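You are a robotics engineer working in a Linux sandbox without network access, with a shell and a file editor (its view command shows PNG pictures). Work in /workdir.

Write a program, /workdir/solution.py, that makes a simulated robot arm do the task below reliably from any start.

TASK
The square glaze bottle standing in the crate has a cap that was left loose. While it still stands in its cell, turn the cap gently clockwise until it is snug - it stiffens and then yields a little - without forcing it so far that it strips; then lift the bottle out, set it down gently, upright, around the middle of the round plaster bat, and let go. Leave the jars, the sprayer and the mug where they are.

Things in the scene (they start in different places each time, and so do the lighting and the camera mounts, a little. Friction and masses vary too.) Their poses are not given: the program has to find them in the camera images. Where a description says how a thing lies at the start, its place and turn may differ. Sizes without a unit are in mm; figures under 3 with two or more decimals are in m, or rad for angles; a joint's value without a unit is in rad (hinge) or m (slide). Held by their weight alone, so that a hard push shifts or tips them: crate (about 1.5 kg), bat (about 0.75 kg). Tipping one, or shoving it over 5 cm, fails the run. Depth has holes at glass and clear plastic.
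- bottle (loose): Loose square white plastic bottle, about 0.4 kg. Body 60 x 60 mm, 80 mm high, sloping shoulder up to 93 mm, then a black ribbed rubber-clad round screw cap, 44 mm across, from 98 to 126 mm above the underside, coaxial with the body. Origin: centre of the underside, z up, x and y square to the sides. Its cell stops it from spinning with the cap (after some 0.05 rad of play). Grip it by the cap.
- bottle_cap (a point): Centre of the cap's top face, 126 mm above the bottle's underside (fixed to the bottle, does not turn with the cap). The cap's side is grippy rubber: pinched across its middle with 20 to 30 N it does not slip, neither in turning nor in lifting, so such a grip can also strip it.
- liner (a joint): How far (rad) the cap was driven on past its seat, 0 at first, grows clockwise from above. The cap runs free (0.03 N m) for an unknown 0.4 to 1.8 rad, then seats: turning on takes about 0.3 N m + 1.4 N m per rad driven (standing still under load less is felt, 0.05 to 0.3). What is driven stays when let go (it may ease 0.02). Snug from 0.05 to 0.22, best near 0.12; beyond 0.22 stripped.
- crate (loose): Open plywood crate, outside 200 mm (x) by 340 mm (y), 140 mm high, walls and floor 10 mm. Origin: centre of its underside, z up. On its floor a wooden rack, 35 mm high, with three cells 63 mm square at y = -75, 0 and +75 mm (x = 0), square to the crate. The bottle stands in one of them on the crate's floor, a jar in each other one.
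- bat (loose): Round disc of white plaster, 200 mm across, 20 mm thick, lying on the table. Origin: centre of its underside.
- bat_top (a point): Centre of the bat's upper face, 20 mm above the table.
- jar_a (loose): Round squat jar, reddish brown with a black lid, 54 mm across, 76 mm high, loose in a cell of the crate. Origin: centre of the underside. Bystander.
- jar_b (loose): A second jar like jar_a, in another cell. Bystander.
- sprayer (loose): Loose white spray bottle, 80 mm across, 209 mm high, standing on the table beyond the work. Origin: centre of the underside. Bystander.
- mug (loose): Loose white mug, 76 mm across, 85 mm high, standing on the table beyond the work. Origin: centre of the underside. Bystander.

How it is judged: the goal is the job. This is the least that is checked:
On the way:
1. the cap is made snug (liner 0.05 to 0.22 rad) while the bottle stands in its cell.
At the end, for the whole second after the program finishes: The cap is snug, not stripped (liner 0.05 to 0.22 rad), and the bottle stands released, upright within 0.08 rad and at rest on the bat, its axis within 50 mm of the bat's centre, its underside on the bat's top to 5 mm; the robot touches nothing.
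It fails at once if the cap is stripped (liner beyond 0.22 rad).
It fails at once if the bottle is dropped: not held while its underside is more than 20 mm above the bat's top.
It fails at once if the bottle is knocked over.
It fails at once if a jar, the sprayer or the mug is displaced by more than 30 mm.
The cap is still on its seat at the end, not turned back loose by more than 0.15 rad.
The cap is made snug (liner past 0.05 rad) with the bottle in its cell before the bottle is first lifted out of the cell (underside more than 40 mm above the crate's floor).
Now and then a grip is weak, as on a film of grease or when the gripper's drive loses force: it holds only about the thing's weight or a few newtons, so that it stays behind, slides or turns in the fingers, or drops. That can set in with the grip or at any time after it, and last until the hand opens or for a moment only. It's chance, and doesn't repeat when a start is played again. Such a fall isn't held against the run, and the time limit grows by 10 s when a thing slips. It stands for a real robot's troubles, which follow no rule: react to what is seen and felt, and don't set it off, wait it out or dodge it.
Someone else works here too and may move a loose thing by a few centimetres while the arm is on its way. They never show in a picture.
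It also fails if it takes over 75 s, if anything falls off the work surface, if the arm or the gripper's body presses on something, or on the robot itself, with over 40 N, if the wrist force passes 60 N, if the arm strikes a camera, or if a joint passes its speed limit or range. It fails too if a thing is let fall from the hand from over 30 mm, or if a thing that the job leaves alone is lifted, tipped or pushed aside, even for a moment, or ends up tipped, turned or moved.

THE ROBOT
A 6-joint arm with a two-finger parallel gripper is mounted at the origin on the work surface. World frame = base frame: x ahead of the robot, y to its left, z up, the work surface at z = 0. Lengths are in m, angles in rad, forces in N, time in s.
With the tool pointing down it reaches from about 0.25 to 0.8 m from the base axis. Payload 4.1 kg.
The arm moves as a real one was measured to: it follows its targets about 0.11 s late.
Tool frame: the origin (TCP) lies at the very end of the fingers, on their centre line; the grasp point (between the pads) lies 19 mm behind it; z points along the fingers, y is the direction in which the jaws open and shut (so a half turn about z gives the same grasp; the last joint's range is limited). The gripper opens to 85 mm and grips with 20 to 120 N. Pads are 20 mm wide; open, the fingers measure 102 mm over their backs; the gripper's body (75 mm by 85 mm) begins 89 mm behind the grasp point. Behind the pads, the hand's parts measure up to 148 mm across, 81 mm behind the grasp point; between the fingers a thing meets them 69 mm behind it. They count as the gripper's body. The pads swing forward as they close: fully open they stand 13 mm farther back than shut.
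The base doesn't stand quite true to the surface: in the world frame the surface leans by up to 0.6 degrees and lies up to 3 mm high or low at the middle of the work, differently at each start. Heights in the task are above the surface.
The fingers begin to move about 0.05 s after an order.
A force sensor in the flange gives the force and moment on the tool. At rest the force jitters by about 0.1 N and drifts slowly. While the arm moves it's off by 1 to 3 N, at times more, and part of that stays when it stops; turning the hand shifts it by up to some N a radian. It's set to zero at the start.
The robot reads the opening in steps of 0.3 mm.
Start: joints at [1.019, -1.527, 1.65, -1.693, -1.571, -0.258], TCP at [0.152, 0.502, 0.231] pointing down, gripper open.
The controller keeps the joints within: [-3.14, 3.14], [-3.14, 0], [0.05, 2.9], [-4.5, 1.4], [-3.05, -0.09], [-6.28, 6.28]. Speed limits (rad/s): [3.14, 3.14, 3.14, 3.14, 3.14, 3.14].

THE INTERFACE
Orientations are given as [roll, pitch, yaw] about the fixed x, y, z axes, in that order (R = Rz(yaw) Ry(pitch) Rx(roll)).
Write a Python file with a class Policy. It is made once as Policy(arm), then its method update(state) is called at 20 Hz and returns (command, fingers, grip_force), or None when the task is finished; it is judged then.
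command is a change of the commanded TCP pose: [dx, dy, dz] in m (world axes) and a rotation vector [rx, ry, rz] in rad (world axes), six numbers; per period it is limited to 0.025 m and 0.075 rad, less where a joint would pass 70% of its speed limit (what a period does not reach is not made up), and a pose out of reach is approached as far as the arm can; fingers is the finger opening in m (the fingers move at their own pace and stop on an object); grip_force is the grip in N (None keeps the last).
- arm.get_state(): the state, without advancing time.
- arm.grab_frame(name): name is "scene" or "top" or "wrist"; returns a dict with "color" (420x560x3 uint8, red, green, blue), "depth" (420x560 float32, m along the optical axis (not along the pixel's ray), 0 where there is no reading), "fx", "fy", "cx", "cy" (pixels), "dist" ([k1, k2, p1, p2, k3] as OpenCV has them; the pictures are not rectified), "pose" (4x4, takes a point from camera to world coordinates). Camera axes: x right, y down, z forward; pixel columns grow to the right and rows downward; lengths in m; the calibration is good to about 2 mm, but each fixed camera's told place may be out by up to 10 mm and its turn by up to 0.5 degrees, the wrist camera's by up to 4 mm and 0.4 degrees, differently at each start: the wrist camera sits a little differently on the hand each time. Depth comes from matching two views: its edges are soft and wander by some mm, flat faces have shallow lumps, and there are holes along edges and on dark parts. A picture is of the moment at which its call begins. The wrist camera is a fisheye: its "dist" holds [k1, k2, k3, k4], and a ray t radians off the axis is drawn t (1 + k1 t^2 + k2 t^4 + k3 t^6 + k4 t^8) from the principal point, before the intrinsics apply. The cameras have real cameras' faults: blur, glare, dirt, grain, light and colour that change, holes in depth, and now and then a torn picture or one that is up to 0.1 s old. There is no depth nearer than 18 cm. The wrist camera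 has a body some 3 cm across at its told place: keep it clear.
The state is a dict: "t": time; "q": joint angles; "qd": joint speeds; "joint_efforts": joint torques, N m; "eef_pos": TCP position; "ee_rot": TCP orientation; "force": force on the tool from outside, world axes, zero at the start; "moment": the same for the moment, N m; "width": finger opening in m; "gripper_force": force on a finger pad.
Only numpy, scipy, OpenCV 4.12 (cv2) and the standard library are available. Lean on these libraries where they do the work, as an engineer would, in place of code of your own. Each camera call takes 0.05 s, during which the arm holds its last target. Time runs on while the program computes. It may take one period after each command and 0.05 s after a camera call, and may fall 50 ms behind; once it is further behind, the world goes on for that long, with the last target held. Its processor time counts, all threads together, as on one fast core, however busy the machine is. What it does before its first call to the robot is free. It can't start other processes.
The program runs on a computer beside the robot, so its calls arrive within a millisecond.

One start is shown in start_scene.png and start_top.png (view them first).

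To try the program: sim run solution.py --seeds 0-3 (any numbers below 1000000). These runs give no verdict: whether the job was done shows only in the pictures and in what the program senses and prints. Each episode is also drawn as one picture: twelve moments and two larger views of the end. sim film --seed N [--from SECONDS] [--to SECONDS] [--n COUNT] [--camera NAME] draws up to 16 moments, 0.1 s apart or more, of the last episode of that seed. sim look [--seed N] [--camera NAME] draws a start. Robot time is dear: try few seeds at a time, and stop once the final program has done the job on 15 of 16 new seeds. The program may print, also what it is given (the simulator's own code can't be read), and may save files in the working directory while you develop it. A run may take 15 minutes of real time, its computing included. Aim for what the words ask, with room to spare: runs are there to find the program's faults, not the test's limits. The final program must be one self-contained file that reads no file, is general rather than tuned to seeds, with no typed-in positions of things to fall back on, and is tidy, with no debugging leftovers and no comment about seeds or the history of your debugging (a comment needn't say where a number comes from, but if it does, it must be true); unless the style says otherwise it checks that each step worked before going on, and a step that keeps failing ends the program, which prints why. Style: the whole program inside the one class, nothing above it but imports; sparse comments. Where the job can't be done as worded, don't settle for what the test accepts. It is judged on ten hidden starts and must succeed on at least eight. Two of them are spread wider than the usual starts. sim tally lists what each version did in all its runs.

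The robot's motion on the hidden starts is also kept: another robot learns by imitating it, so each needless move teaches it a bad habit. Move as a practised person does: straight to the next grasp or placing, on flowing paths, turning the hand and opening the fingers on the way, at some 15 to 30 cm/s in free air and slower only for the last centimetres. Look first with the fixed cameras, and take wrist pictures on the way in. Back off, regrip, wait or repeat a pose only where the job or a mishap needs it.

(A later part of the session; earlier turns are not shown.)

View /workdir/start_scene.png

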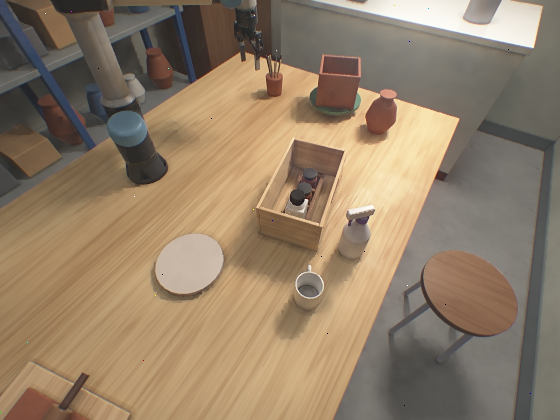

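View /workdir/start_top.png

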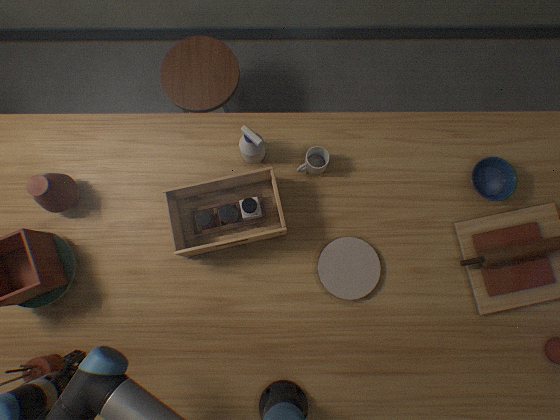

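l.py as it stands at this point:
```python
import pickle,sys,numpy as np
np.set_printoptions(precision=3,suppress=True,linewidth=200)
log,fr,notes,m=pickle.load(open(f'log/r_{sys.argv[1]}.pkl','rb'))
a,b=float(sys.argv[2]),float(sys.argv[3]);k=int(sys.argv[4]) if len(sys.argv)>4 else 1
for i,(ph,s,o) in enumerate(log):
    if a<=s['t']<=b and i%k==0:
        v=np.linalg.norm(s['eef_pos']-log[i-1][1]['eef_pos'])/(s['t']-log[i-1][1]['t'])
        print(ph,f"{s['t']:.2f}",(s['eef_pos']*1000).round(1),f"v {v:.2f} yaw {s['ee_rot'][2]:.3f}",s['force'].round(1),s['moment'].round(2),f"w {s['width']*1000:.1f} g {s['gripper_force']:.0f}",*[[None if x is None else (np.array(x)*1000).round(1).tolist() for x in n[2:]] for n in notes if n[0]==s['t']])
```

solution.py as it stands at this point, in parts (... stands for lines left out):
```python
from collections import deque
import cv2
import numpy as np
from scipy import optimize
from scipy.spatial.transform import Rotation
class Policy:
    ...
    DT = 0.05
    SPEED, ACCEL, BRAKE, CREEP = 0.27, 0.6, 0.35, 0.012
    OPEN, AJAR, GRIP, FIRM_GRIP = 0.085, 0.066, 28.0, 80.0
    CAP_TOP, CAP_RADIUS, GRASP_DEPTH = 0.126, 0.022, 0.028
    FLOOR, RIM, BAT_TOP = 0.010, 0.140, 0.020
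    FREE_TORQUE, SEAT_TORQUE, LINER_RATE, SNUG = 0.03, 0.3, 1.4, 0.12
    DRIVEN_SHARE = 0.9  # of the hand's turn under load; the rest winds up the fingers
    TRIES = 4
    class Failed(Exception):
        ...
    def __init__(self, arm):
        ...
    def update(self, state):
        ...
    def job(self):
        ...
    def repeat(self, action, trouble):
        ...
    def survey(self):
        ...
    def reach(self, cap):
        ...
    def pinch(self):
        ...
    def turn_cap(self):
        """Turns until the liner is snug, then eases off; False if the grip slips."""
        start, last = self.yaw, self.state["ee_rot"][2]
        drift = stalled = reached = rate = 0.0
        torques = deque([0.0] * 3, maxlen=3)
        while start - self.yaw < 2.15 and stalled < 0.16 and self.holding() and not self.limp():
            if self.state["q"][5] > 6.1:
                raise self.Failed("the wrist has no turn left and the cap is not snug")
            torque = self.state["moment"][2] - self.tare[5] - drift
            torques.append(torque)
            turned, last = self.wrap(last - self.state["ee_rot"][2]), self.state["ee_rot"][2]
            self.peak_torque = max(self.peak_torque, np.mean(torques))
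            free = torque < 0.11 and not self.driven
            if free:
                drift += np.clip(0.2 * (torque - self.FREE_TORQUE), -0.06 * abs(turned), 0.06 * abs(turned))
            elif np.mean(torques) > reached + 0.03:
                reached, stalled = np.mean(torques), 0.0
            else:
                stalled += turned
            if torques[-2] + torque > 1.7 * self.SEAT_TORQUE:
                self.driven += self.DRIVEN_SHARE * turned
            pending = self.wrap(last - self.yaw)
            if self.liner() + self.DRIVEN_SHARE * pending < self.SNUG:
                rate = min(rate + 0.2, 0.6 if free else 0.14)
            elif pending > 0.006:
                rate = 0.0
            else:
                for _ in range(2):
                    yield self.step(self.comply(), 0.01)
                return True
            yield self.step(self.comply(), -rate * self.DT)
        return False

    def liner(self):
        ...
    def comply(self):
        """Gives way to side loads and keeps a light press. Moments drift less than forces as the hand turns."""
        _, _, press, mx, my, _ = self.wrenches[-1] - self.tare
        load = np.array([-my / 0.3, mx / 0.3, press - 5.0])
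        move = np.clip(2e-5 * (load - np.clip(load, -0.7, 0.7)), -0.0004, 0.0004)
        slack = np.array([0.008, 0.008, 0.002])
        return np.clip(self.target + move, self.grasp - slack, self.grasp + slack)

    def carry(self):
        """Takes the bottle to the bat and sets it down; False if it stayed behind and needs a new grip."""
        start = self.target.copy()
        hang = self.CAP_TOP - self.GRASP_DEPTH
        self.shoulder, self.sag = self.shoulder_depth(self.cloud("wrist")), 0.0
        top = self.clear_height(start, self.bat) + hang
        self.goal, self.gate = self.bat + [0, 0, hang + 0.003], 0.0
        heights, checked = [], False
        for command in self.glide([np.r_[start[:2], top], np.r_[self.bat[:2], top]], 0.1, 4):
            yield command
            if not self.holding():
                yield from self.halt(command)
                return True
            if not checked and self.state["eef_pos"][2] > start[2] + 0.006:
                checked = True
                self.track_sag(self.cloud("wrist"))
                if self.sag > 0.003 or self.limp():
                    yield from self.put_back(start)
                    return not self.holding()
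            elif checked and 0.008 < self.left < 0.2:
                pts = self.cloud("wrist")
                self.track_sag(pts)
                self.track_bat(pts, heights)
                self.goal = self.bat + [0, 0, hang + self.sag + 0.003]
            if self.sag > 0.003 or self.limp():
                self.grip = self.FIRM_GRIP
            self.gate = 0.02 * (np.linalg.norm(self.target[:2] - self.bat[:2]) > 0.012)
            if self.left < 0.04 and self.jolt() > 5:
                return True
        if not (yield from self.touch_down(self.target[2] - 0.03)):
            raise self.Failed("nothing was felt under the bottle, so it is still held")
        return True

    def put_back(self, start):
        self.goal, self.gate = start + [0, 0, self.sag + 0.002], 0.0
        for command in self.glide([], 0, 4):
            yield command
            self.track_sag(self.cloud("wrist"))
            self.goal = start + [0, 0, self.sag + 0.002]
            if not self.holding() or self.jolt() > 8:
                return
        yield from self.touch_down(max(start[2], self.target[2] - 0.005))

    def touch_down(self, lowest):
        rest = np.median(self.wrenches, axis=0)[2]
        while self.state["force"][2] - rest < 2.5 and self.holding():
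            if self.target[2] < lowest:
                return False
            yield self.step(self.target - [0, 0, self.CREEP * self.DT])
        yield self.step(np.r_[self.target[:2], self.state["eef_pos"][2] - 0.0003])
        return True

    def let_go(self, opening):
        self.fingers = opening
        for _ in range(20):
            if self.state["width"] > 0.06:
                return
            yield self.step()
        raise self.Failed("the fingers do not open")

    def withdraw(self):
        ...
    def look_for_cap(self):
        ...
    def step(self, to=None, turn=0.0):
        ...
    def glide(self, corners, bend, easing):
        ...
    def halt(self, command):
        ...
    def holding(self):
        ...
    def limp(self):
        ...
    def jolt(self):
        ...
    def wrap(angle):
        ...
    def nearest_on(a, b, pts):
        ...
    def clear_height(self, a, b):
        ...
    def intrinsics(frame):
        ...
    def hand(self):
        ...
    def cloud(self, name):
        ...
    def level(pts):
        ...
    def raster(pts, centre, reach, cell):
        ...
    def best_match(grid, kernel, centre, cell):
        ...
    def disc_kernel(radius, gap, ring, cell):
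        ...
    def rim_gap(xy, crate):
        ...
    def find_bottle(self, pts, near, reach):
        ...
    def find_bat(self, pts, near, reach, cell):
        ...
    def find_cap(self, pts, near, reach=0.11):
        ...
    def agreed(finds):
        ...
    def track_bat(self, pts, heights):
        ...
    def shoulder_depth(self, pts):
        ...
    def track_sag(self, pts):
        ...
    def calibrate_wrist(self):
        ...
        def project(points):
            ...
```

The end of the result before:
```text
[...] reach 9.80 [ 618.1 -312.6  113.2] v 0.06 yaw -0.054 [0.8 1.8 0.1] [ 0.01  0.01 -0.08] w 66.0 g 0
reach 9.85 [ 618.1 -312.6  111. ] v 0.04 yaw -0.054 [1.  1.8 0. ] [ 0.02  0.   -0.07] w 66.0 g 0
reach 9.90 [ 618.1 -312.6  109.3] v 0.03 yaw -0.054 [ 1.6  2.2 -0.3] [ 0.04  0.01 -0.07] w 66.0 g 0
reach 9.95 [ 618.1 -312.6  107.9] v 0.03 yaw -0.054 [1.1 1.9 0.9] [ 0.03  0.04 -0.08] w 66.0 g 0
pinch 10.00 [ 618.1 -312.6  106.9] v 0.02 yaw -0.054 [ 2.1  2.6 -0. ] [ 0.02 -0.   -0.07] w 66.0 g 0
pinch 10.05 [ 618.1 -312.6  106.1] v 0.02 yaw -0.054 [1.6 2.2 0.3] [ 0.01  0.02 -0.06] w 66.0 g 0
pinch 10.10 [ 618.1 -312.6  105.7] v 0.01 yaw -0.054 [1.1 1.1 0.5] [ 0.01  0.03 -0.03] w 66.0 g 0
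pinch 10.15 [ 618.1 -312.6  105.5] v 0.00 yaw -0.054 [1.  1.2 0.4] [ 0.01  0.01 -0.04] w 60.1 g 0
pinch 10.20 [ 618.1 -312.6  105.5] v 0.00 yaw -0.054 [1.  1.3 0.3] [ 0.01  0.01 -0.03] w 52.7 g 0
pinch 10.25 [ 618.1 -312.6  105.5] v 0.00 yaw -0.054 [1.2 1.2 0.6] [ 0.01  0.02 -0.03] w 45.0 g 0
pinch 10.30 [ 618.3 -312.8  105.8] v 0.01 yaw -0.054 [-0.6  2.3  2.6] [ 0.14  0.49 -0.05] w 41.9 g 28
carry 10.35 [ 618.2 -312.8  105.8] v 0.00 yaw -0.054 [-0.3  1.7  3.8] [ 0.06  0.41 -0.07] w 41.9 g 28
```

```bash
cd /workdir; python3 - <<'E'
s=open('solution.py').read()
def R(a,b):
    global s
    assert s.count(a)==1,a
    s=s.replace(a,b)
def F(name,nxt,new):
    global s
    i=s.index(f'    def {name}(');j=s.index(nxt,i)
    s=s[:i]+new+s[j:]
R('free = torque < 0.11','free = torque < 0.13')
R('''                drift += np.clip(0.2 * (torque - self.FREE_TORQUE), -0.06 * abs(turned), 0.06 * abs(turned))
''','''                drift += np.clip(0.2 * (torque - self.FREE_TORQUE), -0.2 * abs(turned), 0.2 * abs(turned))
                stalled = 0.0
''')
F('carry','    def let_go(','''    def carry(self):
        """Takes the bottle to the bat and sets it down; False if it stayed behind and needs a new grip."""
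        start = self.target.copy()
        hang = self.CAP_TOP - self.GRASP_DEPTH
        self.shoulder, self.sag = self.shoulder_depth(self.cloud("wrist")), 0.0
        top = self.clear_height(start, self.bat) + hang
        self.goal, self.gate = self.bat + [0, 0, hang + 0.003], 0.0
        heights, checked = [], False
        for command in self.glide([np.r_[start[:2], top], np.r_[self.bat[:2], top]], 0.1, 4):
            yield command
            if not self.holding():
                yield from self.halt(command)
                return True
            if not checked and self.state["eef_pos"][2] > start[2] + 0.006:
                self.track_sag(self.cloud("wrist"))
                checked, self.span = True, self.DT
                if self.sag > 0.003 or self.limp():
                    yield from self.put_back(start[2])
                    return not self.holding()
            elif checked and 0.008 < self.left < 0.2:
                pts = self.cloud("wrist")
                self.track_sag(pts)
                self.track_bat(pts, heights)
                self.goal = self.bat + [0, 0, hang + self.sag + 0.003]
            if self.sag > 0.003 or self.limp():
                self.grip = self.FIRM_GRIP
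            self.gate = 0.02 * (np.linalg.norm(self.target[:2] - self.bat[:2]) > 0.012)
            if self.left < 0.04 and self.jolt() > 6:
                break
        yield from self.touch_down()
        return True

    def put_back(self, height):
        for _ in range(30):
            gap = self.target[2] - height - self.sag
            if gap < 0.001 or not self.holding() or self.jolt() > 10:
                return
            yield self.step(self.target - [0, 0, 0.3 * gap + 0.0005])
            self.track_sag(self.cloud("wrist"))

    def touch_down(self):
        hanging = np.median(self.wrenches, axis=0)[2]
        while self.holding():
            if self.state["force"][2] - hanging > 3:
                yield self.step(np.r_[self.target[:2], self.state["eef_pos"][2] - 0.0003])
                if self.state["force"][2] - hanging > 2.5:
                    return
            if self.target[2] < self.goal[2] - 0.035:
                raise self.Failed("nothing was felt under the bottle, so it is still held")
            yield self.step(self.target - [0, 0, self.CREEP * self.DT])

''')
open('solution.py','w').write(s)
E
cat solution.py; for m in "lift 22" "moved 23"; do set -- $m; (cat solution.py devtail.py; echo "MODE='$1'"; cat inject.py) > inj.py; sim run inj.py --seeds $2; done; python3 l.py 3728 6 10 | grep -v turn_cap | head -40;  python3 l.py 3829 9.5 12
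```

```text
from collections import deque

import cv2
import numpy as np
from scipy import optimize
from scipy.spatial.transform import Rotation


class Policy:
    """Snugs the bottle's cap by feel, then carries the bottle from its cell to the bat."""

    DT = 0.05
    SPEED, ACCEL, BRAKE, CREEP = 0.27, 0.6, 0.35, 0.012
    OPEN, AJAR, GRIP, FIRM_GRIP = 0.085, 0.066, 28.0, 80.0
    CAP_TOP, CAP_RADIUS, GRASP_DEPTH = 0.126, 0.022, 0.028
    FLOOR, RIM, BAT_TOP = 0.010, 0.140, 0.020
    FREE_TORQUE, SEAT_TORQUE, LINER_RATE, SNUG = 0.03, 0.3, 1.4, 0.12
    DRIVEN_SHARE = 0.9  # of the hand's turn under load; the rest winds up the fingers
    TRIES = 4

    class Failed(Exception):
        pass

    def __init__(self, arm):
        cv2.setNumThreads(1)
        self.arm = arm
        self.script = self.job()
        self.wrenches = deque(maxlen=8)
        self.state = self.target = self.goal = self.grasp = self.tare = None
        self.bat = self.obstacles = self.shoulder = None
        self.yaw, self.fingers, self.grip = 0.0, self.OPEN, self.GRIP
        self.span, self.left, self.gate = self.DT, 0.0, 0.0
        self.rays, self.mount = {}, np.zeros(3)
        self.peak_torque = self.driven = self.sag = 0.0
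        xy = np.mgrid[-23:24, -23:24].transpose(1, 2, 0) * 0.01
        self.rim_kernels = {}
        for yaw in np.radians(np.arange(-90, 90, 5)):
            gap = self.rim_gap(xy, np.array([0, 0, yaw]))
            self.rim_kernels[yaw] = np.float32((abs(gap) < 0.011) - 0.4 * (abs(abs(gap) - 0.035) < 0.01))

    def update(self, state):
        self.state, self.span = state, self.DT
        self.wrenches.append(np.r_[state["force"], state["moment"]])
        try:
            return next(self.script, None)
        except self.Failed as why:
            print(f"Stopped: {why}")
            return None

    # ---- the job ----

    def job(self):
        self.target, self.yaw = np.array(self.state["eef_pos"]), self.state["ee_rot"][2]
        self.calibrate_wrist()
        cap = yield from self.survey()
        snug = False
        for _ in range(self.TRIES):
            if (yield from self.reach(cap)) and (yield from self.pinch()):
                if not snug:
                    yield from self.repeat(self.turn_cap, "the cap does not come snug")
                    snug = True
                yield from self.repeat(self.carry, "the bottle keeps slipping from the grip")
            yield from self.withdraw()
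            cap = yield from self.look_for_cap()
            miss = np.linalg.norm(cap[:2] - self.bat[:2])
            if snug and miss < 0.035 and abs(cap[2] - self.CAP_TOP - self.bat[2]) < 0.008:
                print(f"Done: liner about {self.liner():.2f} rad, bottle {miss * 1000:.0f} mm from the bat's centre")
                return
        raise self.Failed("the bottle could not be gripped and brought to the bat")

    def repeat(self, action, trouble):
        """Runs an action on the held cap, with a fresh grip each time it reports a slip."""
        for _ in range(self.TRIES):
            if (yield from action()):
                return
            yield from self.let_go(self.AJAR)
            self.goal, self.gate = self.grasp.copy(), 0.0
            yield from self.glide([], 0, 10)
            yield self.step()
            if not (yield from self.pinch()):
                raise self.Failed("the cap was lost while regripping it")
        raise self.Failed(trouble)

    def survey(self):
        """Finds the bottle and the bat with the fixed cameras; returns the top of the cap."""
        middle, reach = np.array([0.5, 0.0]), 0.65
        for _ in range(self.TRIES):
            views = [self.level(self.cloud(name)) for name in ("top", "scene")]
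            bottle = self.agreed([self.find_bottle(pts, middle, reach) for pts in views])
            bat = self.agreed([self.find_bat(pts, middle, reach, 0.01) for pts in views])
            if bottle is not None and bat is not None:
                self.bat = np.r_[bat, self.BAT_TOP]
                self.obstacles = views[0][(views[0][:, 2] > self.RIM + 0.02) & (views[0][:, 2] < 0.23)]
                return np.r_[bottle, self.FLOOR + self.CAP_TOP]
            yield self.step()
        raise self.Failed(f"the fixed cameras do not show the {'bottle' if bottle is None else 'bat'}")

    def reach(self, cap):
        """Brings the open fingers down around the cap, steered by the wrist camera."""
        self.goal, self.gate = cap - [0, 0, self.GRASP_DEPTH], 0.045
        far = np.linalg.norm(cap[:2] - self.target[:2]) > 0.08
        above = np.r_[cap[:2], max(self.target[2], cap[2] + 0.085) if far else self.target[2]]
        closest = self.nearest_on(self.target, above, np.array([[0, 0, above[2]]]))[0]
        radius = np.linalg.norm(closest[:2])
        around_base = [closest * [0.3 / radius, 0.3 / radius, 1]] if far and radius < 0.28 else []
        seen, waited = [], 0.0
        for command in self.glide([*around_base, above], 0.065, 5):
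            yield command
            height = self.state["eef_pos"][2] - cap[2]
            if self.left < 0.2 and (height > 0.015 or self.gate):
                found = self.find_cap(self.cloud("wrist"), cap)
                if found is not None:
                    seen = [c for c in seen if np.linalg.norm(c[:2] - found[:2]) < 0.004][-3:] + [found]
                if len(seen) >= 2:
                    cap = np.median(seen, axis=0)
                    self.goal = cap - [0, 0, self.GRASP_DEPTH]
                lined_up = len(seen) >= 2 and np.linalg.norm(self.target[:2] - cap[:2]) < 0.006
                self.gate = 0.0 if lined_up else 0.045
            if not self.gate and self.left < 0.04:
                self.fingers = self.AJAR
            waited += self.span * (self.left < 0.05)
            if waited > 3 or (height < 0.03 and self.jolt() > 10):
                return False
        return True

    def pinch(self):
        yield self.step()
        self.grasp, self.tare = self.target.copy(), np.mean(list(self.wrenches)[-3:], axis=0)
        self.fingers, self.grip = 0.0, self.GRIP
        for _ in range(16):
            width = self.state["width"]
            yield self.step()
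            if width < 0.05 and abs(width - self.state["width"]) < 0.0005:
                break
        return self.holding()

    def turn_cap(self):
        """Turns until the liner is snug, then eases off; False if the grip slips."""
        start, last = self.yaw, self.state["ee_rot"][2]
        drift = stalled = reached = rate = 0.0
        torques = deque([0.0] * 3, maxlen=3)
        while start - self.yaw < 2.15 and stalled < 0.16 and self.holding() and not self.limp():
            if self.state["q"][5] > 6.1:
                raise self.Failed("the wrist has no turn left and the cap is not snug")
            torque = self.state["moment"][2] - self.tare[5] - drift
            torques.append(torque)
            turned, last = self.wrap(last - self.state["ee_rot"][2]), self.state["ee_rot"][2]
            self.peak_torque = max(self.peak_torque, np.mean(torques))
            free = torque < 0.13 and not self.driven
            if free:
                drift += np.clip(0.2 * (torque - self.FREE_TORQUE), -0.2 * abs(turned), 0.2 * abs(turned))
                stalled = 0.0
            elif np.mean(torques) > reached + 0.03:
                reached, stalled = np.mean(torques), 0.0
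            else:
                stalled += turned
            if torques[-2] + torque > 1.7 * self.SEAT_TORQUE:
                self.driven += self.DRIVEN_SHARE * turned
            pending = self.wrap(last - self.yaw)
            if self.liner() + self.DRIVEN_SHARE * pending < self.SNUG:
                rate = min(rate + 0.2, 0.6 if free else 0.14)
            elif pending > 0.006:
                rate = 0.0
            else:
                for _ in range(2):
                    yield self.step(self.comply(), 0.01)
                return True
            yield self.step(self.comply(), -rate * self.DT)
        return False

    def liner(self):
        by_torque = (self.peak_torque - self.SEAT_TORQUE) / self.LINER_RATE
        return by_torque + np.clip((self.driven - by_torque) / 2, -0.03, 0.03)

    def comply(self):
        """Gives way to side loads and keeps a light press. Moments drift less than forces as the hand turns."""
        _, _, press, mx, my, _ = self.wrenches[-1] - self.tare
        load = np.array([-my / 0.3, mx / 0.3, press - 5.0])
        move = np.clip(2e-5 * (load - np.clip(load, -0.7, 0.7)), -0.0004, 0.0004)
        slack = np.array([0.008, 0.008, 0.002])
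        return np.clip(self.target + move, self.grasp - slack, self.grasp + slack)

    def carry(self):
        """Takes the bottle to the bat and sets it down; False if it stayed behind and needs a new grip."""
        start = self.target.copy()
        hang = self.CAP_TOP - self.GRASP_DEPTH
        self.shoulder, self.sag = self.shoulder_depth(self.cloud("wrist")), 0.0
        top = self.clear_height(start, self.bat) + hang
        self.goal, self.gate = self.bat + [0, 0, hang + 0.003], 0.0
        heights, checked = [], False
        for command in self.glide([np.r_[start[:2], top], np.r_[self.bat[:2], top]], 0.1, 4):
            yield command
            if not self.holding():
                yield from self.halt(command)
                return True
            if not checked and self.state["eef_pos"][2] > start[2] + 0.006:
                self.track_sag(self.cloud("wrist"))
                checked, self.span = True, self.DT
                if self.sag > 0.003 or self.limp():
                    yield from self.put_back(start[2])
                    return not self.holding()
            elif checked and 0.008 < self.left < 0.2:
                pts = self.cloud("wrist")
                self.track_sag(pts)
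                self.track_bat(pts, heights)
                self.goal = self.bat + [0, 0, hang + self.sag + 0.003]
            if self.sag > 0.003 or self.limp():
                self.grip = self.FIRM_GRIP
            self.gate = 0.02 * (np.linalg.norm(self.target[:2] - self.bat[:2]) > 0.012)
            if self.left < 0.04 and self.jolt() > 6:
                break
        yield from self.touch_down()
        return True

    def put_back(self, height):
        for _ in range(30):
            gap = self.target[2] - height - self.sag
            if gap < 0.001 or not self.holding() or self.jolt() > 10:
                return
            yield self.step(self.target - [0, 0, 0.3 * gap + 0.0005])
            self.track_sag(self.cloud("wrist"))

    def touch_down(self):
        hanging = np.median(self.wrenches, axis=0)[2]
        while self.holding():
            if self.state["force"][2] - hanging > 3:
                yield self.step(np.r_[self.target[:2], self.state["eef_pos"][2] - 0.0003])
                if self.state["force"][2] - hanging > 2.5:
                    return
            if self.target[2] < self.goal[2] - 0.035:
                raise self.Failed("nothing was felt under the bottle, so it is still held")
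            yield self.step(self.target - [0, 0, self.CREEP * self.DT])

    def let_go(self, opening):
        self.fingers = opening
        for _ in range(20):
            if self.state["width"] > 0.06:
                return
            yield self.step()
        raise self.Failed("the fingers do not open")

    def withdraw(self):
        yield from self.let_go(self.OPEN)
        self.goal, self.gate = np.r_[self.target[:2], max(self.target[2], 0.19)], 0.0
        yield from self.glide([], 0, 10)

    def look_for_cap(self):
        near = np.r_[self.target[:2], self.FLOOR + self.CAP_TOP]
        last = None
        for _ in range(15):
            pts = self.cloud("wrist")
            cap = self.find_cap(pts, near, 0.2)
            self.track_bat(pts, [])
            if cap is not None and last is not None and np.linalg.norm(cap - last) < 0.003:
                return cap
            last = cap
            yield self.step()
        raise self.Failed("no upright bottle is seen under the hand")

    # ---- moving and feeling ----

    def step(self, to=None, turn=0.0):
        move = np.zeros(3) if to is None else to - self.target
        move = move * min(1.0, 0.0249 / max(np.linalg.norm(move), 1e-9))
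        self.target, self.yaw = self.target + move, self.yaw + turn
        return np.r_[move, 0, 0, turn], self.fingers, self.grip

    def glide(self, corners, bend, easing):
        """Follows a rounded path to self.goal, which may shift meanwhile, waiting self.gate short of it."""
        points = np.array([self.target, *corners, self.goal])
        legs = np.diff(points, axis=0)
        shares = np.full(len(legs), 0.5)
        shares[[0, -1]] = 0.7
        cuts = legs * np.minimum(shares, bend / (np.linalg.norm(legs, axis=1) + 1e-9))[:, None]
        t = np.linspace(0, 1, 24)[:, None]
        bends = [corner - (1 - t) ** 2 * a + t ** 2 * b for corner, a, b in zip(corners, cuts, cuts[1:])]
        path = np.vstack([points[0], *bends, points[-1]])
        arc = np.r_[0, np.cumsum(np.linalg.norm(np.diff(path, axis=0), axis=1))]
        self.left, self.span, speed, shift = arc[-1], self.DT, 0.0, np.zeros(3)
        while self.left > 0 or np.linalg.norm(self.goal - self.target) > 0.0005:
            room = max(self.left - self.gate, 0.0)
            ahead = max(room - speed * self.span / 2, 0.0)
            speed = min(speed + self.ACCEL * self.span, self.SPEED, min(0.024, room + 1e-9) / self.span,
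                        self.CREEP + min(np.sqrt(2 * self.BRAKE * ahead), easing * ahead))
            self.left = max(self.left - speed * self.span, 0.0)
            error = self.goal - points[-1] - shift
            shift += error * min(8 * self.span, 0.15 * self.span / (np.linalg.norm(error) + 1e-9), 1.0)
            yield self.step(shift + [np.interp(arc[-1] - self.left, arc, axis) for axis in path.T])

    def halt(self, command):
        for share in (0.5, 0.2):
            yield self.step(self.target + share * command[0][:3])

    def holding(self):
        return abs(self.state["width"] - 2 * self.CAP_RADIUS) < 0.008

    def limp(self):
        return self.state["gripper_force"] < self.GRIP / 2

    def jolt(self):
        return self.state["force"][2] - np.median(self.wrenches, axis=0)[2]

    @staticmethod
    def wrap(angle):
        return (angle + np.pi) % (2 * np.pi) - np.pi

    @staticmethod
    def nearest_on(a, b, pts):
        return a + np.outer(np.clip((pts - a) @ (b - a) / max((b - a) @ (b - a), 1e-9), 0, 1), b - a)

    def clear_height(self, a, b):
        """Height at which the bottle's underside passes safely from a to b."""
        xy = self.obstacles[:, :2]
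        in_way = np.linalg.norm(xy - self.nearest_on(a[:2], b[:2], xy), axis=1) < 0.07
        if in_way.sum() > 4:
            return self.obstacles[in_way, 2].max() + 0.035
        return (self.RIM if np.linalg.norm((a - b)[:2]) > 0.12 else self.BAT_TOP) + 0.035

    # ---- seeing ----

    @staticmethod
    def intrinsics(frame):
< truncated lines 323-351 >
...:, :2] @ plane[:2] - plane[2]]

    @staticmethod
    def raster(pts, centre, reach, cell):
        half = round(reach / cell)
        ij = np.rint((pts[:, :2] - centre) / cell).astype(int)
        ij = ij[(abs(ij) <= half).all(1)] + half
        grid = np.zeros((2 * half + 1,) * 2, np.float32)
        grid[ij[:, 0], ij[:, 1]] = 1
        return grid

    @staticmethod
    def best_match(grid, kernel, centre, cell):
        _, score, _, (j, i) = cv2.minMaxLoc(cv2.filter2D(grid, -1, kernel, borderType=cv2.BORDER_CONSTANT))
        return score / kernel[kernel > 0].sum(), centre + cell * (np.array([i, j]) - len(grid) // 2)

    @staticmethod
    def disc_kernel(radius, gap, ring, cell):
        half = round((radius + gap + ring) / cell)
        r = np.hypot(*np.mgrid[-half:half + 1, -half:half + 1]) * cell + 1e-6
        return np.float32(1.0 * (r < radius) - ((r > radius + gap) & (r < radius + gap + ring)))

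    @staticmethod
    def rim_gap(xy, crate):
        c, s = np.cos(crate[2]), np.sin(crate[2])
        return (abs((xy - crate[:2]) @ [[c, -s], [s, c]]) - [0.095, 0.165]).max(-1)

    def find_bottle(self, pts, near, reach):
        """Fits the crate's rim and returns the centre of the cell that holds something tall."""
        tall = pts[(pts[:, 2] > 0.102) & (pts[:, 2] < 0.155), :2]
        grid = self.raster(tall, near, reach, 0.01)
        matches = [(*self.best_match(grid, k, near, 0.01), yaw) for yaw, k in self.rim_kernels.items()]
        score, xy, yaw = max(matches, key=lambda m: m[0])
        if score < 0.3:
            return None
        rim = tall[abs(self.rim_gap(tall, np.r_[xy, yaw])) < 0.02]
        x, y, yaw = optimize.least_squares(
            lambda crate: self.rim_gap(rim, crate), np.r_[xy, yaw], loss="soft_l1", f_scale=0.003).x
        cells = [x, y] + np.outer([-0.075, 0, 0.075], [-np.sin(yaw), np.cos(yaw)])
        counts = [(np.linalg.norm(tall - cell, axis=1) < 0.032).sum() for cell in cells]
        return cells[np.argmax(counts)] if max(counts) >= 8 + 2 * np.median(counts) else None

    def find_bat(self, pts, near, reach, cell):
        layers = [pts[abs(pts[:, 2] - z) < 0.008] for z in (self.BAT_TOP, 0)]
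        top, table = (self.raster(p, near, reach, cell) for p in layers)
        kernel = self.disc_kernel(0.1, 0.0, 0.025, cell)
        _, xy = self.best_match(top - table, kernel, near, cell)
        top, table = (self.raster(p, xy, len(kernel) // 2 * cell, cell) for p in layers)
        fits = top[kernel > 0].mean() > 0.3 and table[kernel > 0].mean() < 0.12 and top[kernel < 0].mean() < 0.25
        return xy if fits else None

    def find_cap(self, pts, near, reach=0.11):
        """Returns the centre of the cap's top face from a wrist cloud."""
        pts = pts[(abs(pts[:, 2] - near[2]) < 0.022) & (abs(pts[:, :2] - near[:2]) < reach).all(1)]
        grid = self.raster(pts, near[:2], reach, 0.003)
        score, xy = self.best_match(grid, self.disc_kernel(self.CAP_RADIUS, 0.012, 0.015, 0.003), near[:2], 0.003)
        if score < 0.5:
            return None
        r = np.linalg.norm(pts[:, :2] - xy, axis=1)
        z = np.median(pts[r < 0.018, 2])
        face = pts[(r < 0.03) & (abs(pts[:, 2] - z) < 0.004)]
        if len(face) < 60:
            return None
        outline = cv2.convexHull(np.float32(face[:, :2] * 1000))
        shape = cv2.moments(outline)
        if not 0.8 < shape["m00"] / (np.pi * (1000 * self.CAP_RADIUS) ** 2) < 1.3:
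            return None
        return np.array([shape["m10"] / shape["m00"] / 1000, shape["m01"] / shape["m00"] / 1000, z])

    @staticmethod
    def agreed(finds):
        finds = [xy for xy in finds if xy is not None]
        return np.mean(finds, axis=0) if finds and np.linalg.norm(finds[0] - finds[-1]) < 0.055 else None

    def track_bat(self, pts, heights):
        levelled = self.level(pts)
        xy = self.find_bat(levelled, self.bat[:2], 0.2, 0.005)
        if xy is not None:
            face = (np.linalg.norm(pts[:, :2] - xy, axis=1) < 0.08) & (abs(levelled[:, 2] - self.BAT_TOP) < 0.008)
            heights.append(np.median(pts[face, 2]))
            moved = np.linalg.norm(xy - self.bat[:2]) > 0.01
            self.bat = np.r_[xy if moved else self.bat[:2], np.median(heights[-5:])]

    def shoulder_depth(self, pts):
        """How far beyond the fingertips the held bottle's shoulder lies."""
        x, y, z = ((pts - self.state["eef_pos"]) @ self.hand()).T
        ring = (abs(np.hypot(x, y) - 0.0265) < 0.0025) & (x > 0.012) & (z < 0.06)
        return np.median(z[ring]) if ring.sum() > 40 else np.nan

    def track_sag(self, pts):
        sag = self.shoulder_depth(pts) - self.shoulder
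        if not np.isnan(sag):
            self.sag = np.clip(sag, 0.0, self.GRASP_DEPTH)

    def calibrate_wrist(self):
        """Finds the wrist camera's offset on the hand from the edges of the open pads."""
        frame = self.arm.grab_frame("wrist")
        pose, half = frame["pose"], self.state["width"] / 2

        def project(points):
            local = (points @ self.hand().T + self.state["eef_pos"] - pose[:3, 3]) @ pose[:3, :3]
            zero = np.zeros(3)
            return cv2.fisheye.projectPoints(local[None], zero, zero, self.intrinsics(frame), frame["dist"])[0][0]

        image = cv2.GaussianBlur(np.log(frame["color"] + np.float32(20)), (0, 0), 1.0)
        slope = [cv2.Sobel(image, -1, 1, 0), cv2.Sobel(image, -1, 0, 1)]
        outline = np.array([[0.01, 0.006, 0], [0.01, 0, 0], [-0.01, 0, 0], [-0.01, 0, -0.025]]) + [0, half, -0.0165]
        shifts = np.mgrid[-12:13, -12:13, -10:11:2].reshape(3, -1).T * 0.0005
        score = np.zeros(len(shifts))
        for corners in (outline, outline * [1, -1, 1]):
            for a, b in zip(corners, corners[1:]):
                edge = np.linspace(a, b, 10)[1:-1]
                uv = project(edge)
                du, dv = (uv[-1] - uv[0]) / np.linalg.norm(uv[-1] - uv[0])
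                jacobian = np.stack([(project(edge - 0.001 * axis) - uv) / 0.001 for axis in np.eye(3)])
                at = np.float32(uv + np.tensordot(shifts, jacobian, 1))
                across = cv2.remap(slope[0] * np.float32(dv) - slope[1] * np.float32(du), at, None, cv2.INTER_LINEAR)
                score += np.sqrt(np.linalg.norm(across.mean(1), axis=1))
        self.mount = shifts[np.argmax(score)]
seed 22: ran (14.9 s)
  peaks (forces smoothed over 0.04 s; joint_speed as a share of its limit): {'wrist_N': 7.51, 'joint_speed': 0.22}
  printed:
    inject lift 7.2
    Done: liner about 0.12 rad, bottle 1 mm from the bat's centre
    3728 reach@0.0 pinch@4.2 turn_cap@4.5 carry@7.2 put_back@7.5 end@7.6 pinch@8.2 carry@8.6 touch_down@11.9 withdraw@12.3 look_for_cap@13.3 end@13.4
    turn 1.19 A 0.114 B 0.122 drift [ 0.6  0.4 -0. ] mount [ 1.5  0.  -1. ] shoulder 0.016882726171339412
seed 22 drawn, picture: /workdir/pics/film_33_22.png
1 run
seed 23: ran (12.75 s)
  peaks (forces smoothed over 0.04 s; joint_speed as a share of its limit): {'wrist_N': 7.89, 'joint_speed': 0.23}; upsets: ['bat was moved 27 mm at 8.6 s']
  printed:
    Done: liner about 0.13 rad, bottle 0 mm from the bat's centre
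    3829 reach@0.0 pinch@3.5 turn_cap@3.9 carry@6.2 touch_down@9.9 withdraw@10.2 look_for_cap@11.2 end@11.3
    turn 0.91 A 0.131 B 0.121 drift [ 0.8  0.1 -0.1] mount [1. 0. 4.] shoulder 0.017043518676690975
seed 23 drawn, picture: /workdir/pics/film_34_23.png
1 run
carry 7.20 [ 577.3 -159.4  107.7] v 0.00 yaw 0.096 [-0.1  3.4  5.7] [ 0.47 -0.2   0.37] w 41.9 g 28
carry 7.30 [ 577.3 -159.4  107.7] v 0.00 yaw 0.106 [0.2 3.1 4.2] [ 0.44 -0.28  0.11] w 41.9 g 28
carry 7.35 [ 576.9 -159.4  107.9] v 0.01 yaw 0.108 [-0.7  1.1 -0.7] [0.04 0.02 0.06] w 46.5 g 28
carry 7.40 [ 576.7 -159.4  109.3] v 0.03 yaw 0.109 [-0.3  1.7 -0.6] [0.04 0.02 0.04] w 47.0 g 28
carry 7.45 [ 576.7 -159.4  112.2] v 0.06 yaw 0.110 [-0.6  1.5 -1.7] [0.01 0.04 0.05] w 47.0 g 28
put_back 7.50 [ 576.7 -159.4  116.6] v 0.09 yaw 0.110 [-0.2  1.3 -0.9] [0.01 0.03 0.03] w 47.0 g 28 [7.9, [615.0, 240.0, 20.0]]
end 7.60 [ 577.1 -159.6  126.5] v 0.10 yaw 0.110 [-0.7  1.7  2.1] [0.01 0.03 0.06] w 47.0 g 28 [18.2, [615.0, 240.0, 20.0]]
end 7.70 [ 577.  -159.5  125.9] v 0.01 yaw 0.110 [-1.   2.2 -0.3] [0.05 0.06 0.09] w 47.0 g 0
end 7.75 [ 576.9 -159.5  125.2] v 0.01 yaw 0.110 [-0.6  2.8 -0.4] [0.05 0.04 0.08] w 52.9 g 0
end 7.80 [ 576.8 -159.5  124.9] v 0.01 yaw 0.110 [-0.3  2.6  0.1] [0.07 0.02 0.06] w 60.4 g 0
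end 7.85 [ 576.9 -159.5  124.8] v 0.00 yaw 0.110 [-0.6  2.   0.2] [0.05 0.04 0.06] w 65.8 g 0
end 7.90 [ 576.9 -159.5  124.2] v 0.01 yaw 0.110 [-0.5  2.3  1.3] [0.06 0.01 0.08] w 66.0 g 0
end 7.95 [ 576.9 -159.6  122.6] v 0.03 yaw 0.110 [-0.8  2.2  1.5] [0.06 0.01 0.06] w 66.0 g 0
end 8.00 [ 576.9 -159.7  119.8] v 0.06 yaw 0.110 [-1.1  1.8  1.5] [0.06 0.01 0.08] w 66.0 g 0
end 8.05 [ 576.8 -159.7  116.2] v 0.07 yaw 0.110 [0.  2.  0.6] [ 0.06 -0.01  0.04] w 66.0 g 0
end 8.10 [ 576.6 -159.7  113.1] v 0.06 yaw 0.110 [-0.8  1.2  0.3] [0.06 0.01 0.05] w 66.0 g 0
end 8.15 [ 576.5 -159.7  110.8] v 0.05 yaw 0.110 [-0.7  1.9  0.4] [0.06 0.01 0.07] w 66.0 g 0
end 8.20 [ 576.5 -159.7  109.2] v 0.03 yaw 0.110 [-0.5  1.4  0.5] [0.05 0.01 0.05] w 66.0 g 0
pinch 8.25 [ 576.5 -159.7  108.2] v 0.02 yaw 0.110 [0.1 2.1 0.8] [ 0.06 -0.    0.05] w 66.0 g 0
pinch 8.30 [ 576.5 -159.7  107.7] v 0.01 yaw 0.110 [0.3 1.4 0.5] [ 0.08 -0.02  0.03] w 66.0 g 0
pinch 8.35 [ 576.5 -159.8  107.5] v 0.00 yaw 0.110 [0.1 1.8 0.7] [ 0.07 -0.01  0.04] w 66.0 g 0
pinch 8.40 [ 576.5 -159.8  107.4] v 0.00 yaw 0.110 [0.  1.9 0.8] [ 0.07 -0.02  0.03] w 60.1 g 0
pinch 8.45 [ 576.5 -159.8  107.4] v 0.00 yaw 0.110 [-0.2  1.8  0.4] [0.07 0.   0.04] w 52.7 g 0
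pinch 8.50 [ 576.5 -159.8  107.4] v 0.00 yaw 0.110 [-0.7  1.4  1.5] [0.23 0.07 0.03] w 45.0 g 1
pinch 8.55 [ 576.7 -159.7  107.7] v 0.01 yaw 0.110 [-1.8  2.6  3.3] [0.38 0.38 0.04] w 41.9 g 28
carry 8.60 [ 576.6 -159.7  107.6] v 0.00 yaw 0.110 [-1.7  3.   4.2] [0.43 0.35 0.03] w 41.9 g 28
carry 8.70 [ 576.6 -159.7  107.7] v 0.00 yaw 0.110 [-1.4  2.1  2.6] [0.35 0.24 0.04] w 41.9 g 28
carry 8.75 [ 576.4 -159.7  108. ] v 0.01 yaw 0.110 [-0.8  1.3 -4.5] [-0.09 -0.04  0.06] w 41.9 g 29
carry 8.80 [ 576.2 -159.6  109.2] v 0.03 yaw 0.110 [-0.5  1.6 -4.9] [-0.08 -0.1   0.09] w 41.9 g 29
carry 8.85 [ 576.1 -159.6  112.1] v 0.06 yaw 0.110 [-0.3  0.8 -4.6] [-0.12 -0.14  0.08] w 41.9 g 29
carry 8.90 [ 576.1 -159.6  116.4] v 0.09 yaw 0.110 [-0.2  0.9 -5.1] [-0.1  -0.13  0.07] w 41.9 g 29 [0.2, [615.0, 240.0, 20.0]]
carry 9.00 [ 576.5 -159.8  126.7] v 0.10 yaw 0.110 [ 0.7  1.5 -4.9] [-0.04 -0.05  0.03] w 41.9 g 29
carry 9.05 [ 576.2 -159.6  131.6] v 0.10 yaw 0.110 [-0.6  1.6 -6.5] [-0.06 -0.1   0.08] w 41.9 g 29
carry 9.10 [ 576.1 -159.6  139.1] v 0.15 yaw 0.110 [ 0.2  1.  -5.8] [-0.11 -0.14  0.06] w 41.9 g 29
carry 9.15 [ 576.2 -159.6  149. ] v 0.20 yaw 0.110 [-0.9  2.6 -5.4] [0.11 0.11 0.07] w 41.9 g 29
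carry 9.20 [ 576.3 -159.6  160.6] v 0.23 yaw 0.110 [ 0.5  2.3 -4.4] [0.03 0.02 0.05] w 41.9 g 29
carry 9.25 [ 576.5 -159.4  173.4] v 0.26 yaw 0.110 [ 0.4  1.9 -4.8] [-0.09  0.03  0.02] w 41.9 g 29
carry 9.30 [ 576.7 -158.6  186.6] v 0.26 yaw 0.110 [-0.2  1.3 -5. ] [-0.11  0.04  0.04] w 41.9 g 29
carry 9.35 [ 576.9 -156.8  199.8] v 0.27 yaw 0.110 [-0.6 -0.3 -4.3] [-0.15  0.04  0.07] w 41.9 g 29
carry 9.40 [ 577.3 -153.5  212.8] v 0.27 yaw 0.110 [ 0.   0.  -3.5] [-0.21  0.05  0.03] w 41.9 g 29
carry 9.50 [ 474.6 -164.8  141.2] v 0.10 yaw 0.382 [-1.7 -3.4 -4.7] [0.08 0.11 0.06] w 41.9 g 29 [0.1, [475.0, -165.0, 21.5]]
carry 9.60 [ 474.7 -164.8  134.5] v 0.07 yaw 0.382 [-1.9 -3.5 -4.4] [0.1  0.08 0.1 ] w 41.9 g 29
carry 9.65 [ 474.8 -164.9  131.8] v 0.05 yaw 0.382 [-1.7 -3.9 -4.3] [-0.03 -0.06  0.09] w 41.9 g 29
carry 9.70 [ 474.7 -164.8  129.2] v 0.05 yaw 0.382 [-1.5 -3.3 -5. ] [-0.01 -0.    0.11] w 41.9 g 29
carry 9.75 [ 474.7 -164.8  127.2] v 0.04 yaw 0.382 [-0.8 -3.3 -4.1] [0.03 0.01 0.08] w 41.9 g 29
carry 9.80 [ 474.7 -164.8  125.7] v 0.03 yaw 0.382 [-1.  -3.7 -4.2] [0.04 0.   0.11] w 41.9 g 29
carry 9.85 [ 474.7 -164.8  124.5] v 0.02 yaw 0.382 [-0.9 -3.5 -4.4] [0.   0.02 0.07] w 41.9 g 29
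touch_down 9.90 [ 474.7 -164.8  123.6] v 0.02 yaw 0.382 [-1.1 -4.2 -4.3] [0.02 0.   0.07] w 41.9 g 29
touch_down 9.95 [ 474.7 -164.8  122.9] v 0.01 yaw 0.382 [-1.1 -3.6 -4.6] [0.01 0.   0.07] w 41.9 g 29
touch_down 10.00 [ 474.7 -164.8  122.3] v 0.01 yaw 0.382 [-0.6 -3.4 -4.8] [0.01 0.   0.08] w 41.9 g 29
touch_down 10.05 [ 474.8 -164.8  121.7] v 0.01 yaw 0.382 [-0.4 -3.8 -4.7] [-0.   -0.01  0.04] w 41.9 g 29
touch_down 10.10 [ 474.8 -164.8  121.1] v 0.01 yaw 0.382 [-0.  -3.5 -4.4] [0.02 0.02 0.05] w 41.9 g 29
touch_down 10.15 [ 474.7 -164.8  120.5] v 0.01 yaw 0.382 [-2.  -3.3  0.1] [-0.04  0.48  0.04] w 41.9 g 30
withdraw 10.20 [ 474.9 -165.   120.3] v 0.01 yaw 0.382 [-3.9 -1.8  9.2] [0.52 1.07 0.06] w 41.9 g 30
withdraw 10.25 [ 475.  -165.   120.4] v 0.00 yaw 0.382 [-3.3 -2.3  7.5] [0.5  1.   0.05] w 41.9 g 30
withdraw 10.30 [ 474.9 -165.   120.2] v 0.00 yaw 0.382 [-0.6 -3.5  0.4] [0.05 0.   0.05] w 47.8 g 0
withdraw 10.35 [ 475.  -165.   120.2] v 0.00 yaw 0.382 [-0.5 -3.9  0.3] [0.04 0.02 0.05] w 55.3 g 0
withdraw 10.40 [ 475.  -165.   120.2] v 0.00 yaw 0.382 [-0.4 -3.6  0.4] [0.04 0.03 0.04] w 63.0 g 0
withdraw 10.45 [ 475.  -165.   120.3] v 0.00 yaw 0.382 [-0.5 -3.4  0.1] [0.04 0.04 0.05] w 70.4 g 0
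withdraw 10.50 [ 474.9 -164.9  120.8] v 0.01 yaw 0.382 [-0.6 -3.3  0. ] [0.03 0.01 0.05] w 77.9 g 0
withdraw 10.55 [ 474.9 -164.9  122.4] v 0.03 yaw 0.382 [-0.8 -4.3 -0.3] [0.04 0.01 0.09] w 84.3 g 0
withdraw 10.60 [ 474.8 -164.9  125.3] v 0.06 yaw 0.382 [-0.9 -3.7 -1. ] [0.02 0.01 0.08] w 85.1 g 0
withdraw 10.65 [ 474.9 -164.9  129.7] v 0.09 yaw 0.382 [-1.3 -3.  -1.1] [ 0.02 -0.    0.07] w 85.1 g 0
withdraw 10.70 [ 474.9 -164.9  135.5] v 0.12 yaw 0.382 [-1.7 -3.5 -0.4] [0.04 0.01 0.09] w 85.1 g 0
withdraw 10.75 [ 474.9 -165.   142.8] v 0.15 yaw 0.382 [-1.7 -3.3 -0.8] [-0.01  0.    0.09] w 85.1 g 0
withdraw 10.80 [ 475.  -165.   150.9] v 0.16 yaw 0.382 [-0.9 -3.1 -1.5] [-0.02 -0.01  0.06] w 85.1 g 0
withdraw 10.85 [ 475.1 -165.1  158.8] v 0.16 yaw 0.382 [-0.7 -4.3 -0.3] [0.02 0.01 0.05] w 85.1 g 0
withdraw 10.90 [ 475.2 -165.1  166.1] v 0.15 yaw 0.382 [-1.2 -3.   0.2] [ 0.03 -0.    0.07] w 85.1 g 0
withdraw 10.95 [ 475.2 -165.1  172.5] v 0.13 yaw 0.382 [-0.6 -3.3 -1.7] [-0.03 -0.01  0.04] w 85.1 g 0
withdraw 11.00 [ 475.2 -165.1  177.9] v 0.11 yaw 0.382 [-0.7 -3.8  0.9] [0.03 0.01 0.07] w 85.1 g 0
withdraw 11.05 [ 475.2 -165.1  182.2] v 0.09 yaw 0.382 [-1.1 -3.7 -0.3] [-0.01 -0.    0.07] w 85.1 g 0
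withdraw 11.10 [ 475.1 -165.1  185.3] v 0.06 yaw 0.382 [-1.2 -4.4 -0.3] [ 0.   -0.    0.08] w 85.1 g 0
withdraw 11.15 [ 475.1 -165.1  187.3] v 0.04 yaw 0.382 [-1.1 -3.9  0.1] [0.01 0.   0.08] w 85.1 g 0
look_for_cap 11.20 [ 475.1 -165.1  188.7] v 0.03 yaw 0.382 [-0.8 -4.1  0.2] [0.02 0.03 0.06] w 85.1 g 0 [[474.8, -165.2, 148.1]]
end 11.30 [ 475.  -165.   189.8] v 0.01 yaw 0.382 [-1.1 -3.6  0.4] [0.04 0.01 0.07] w 85.1 g 0 [[474.8, -165.2, 148.1]]
```

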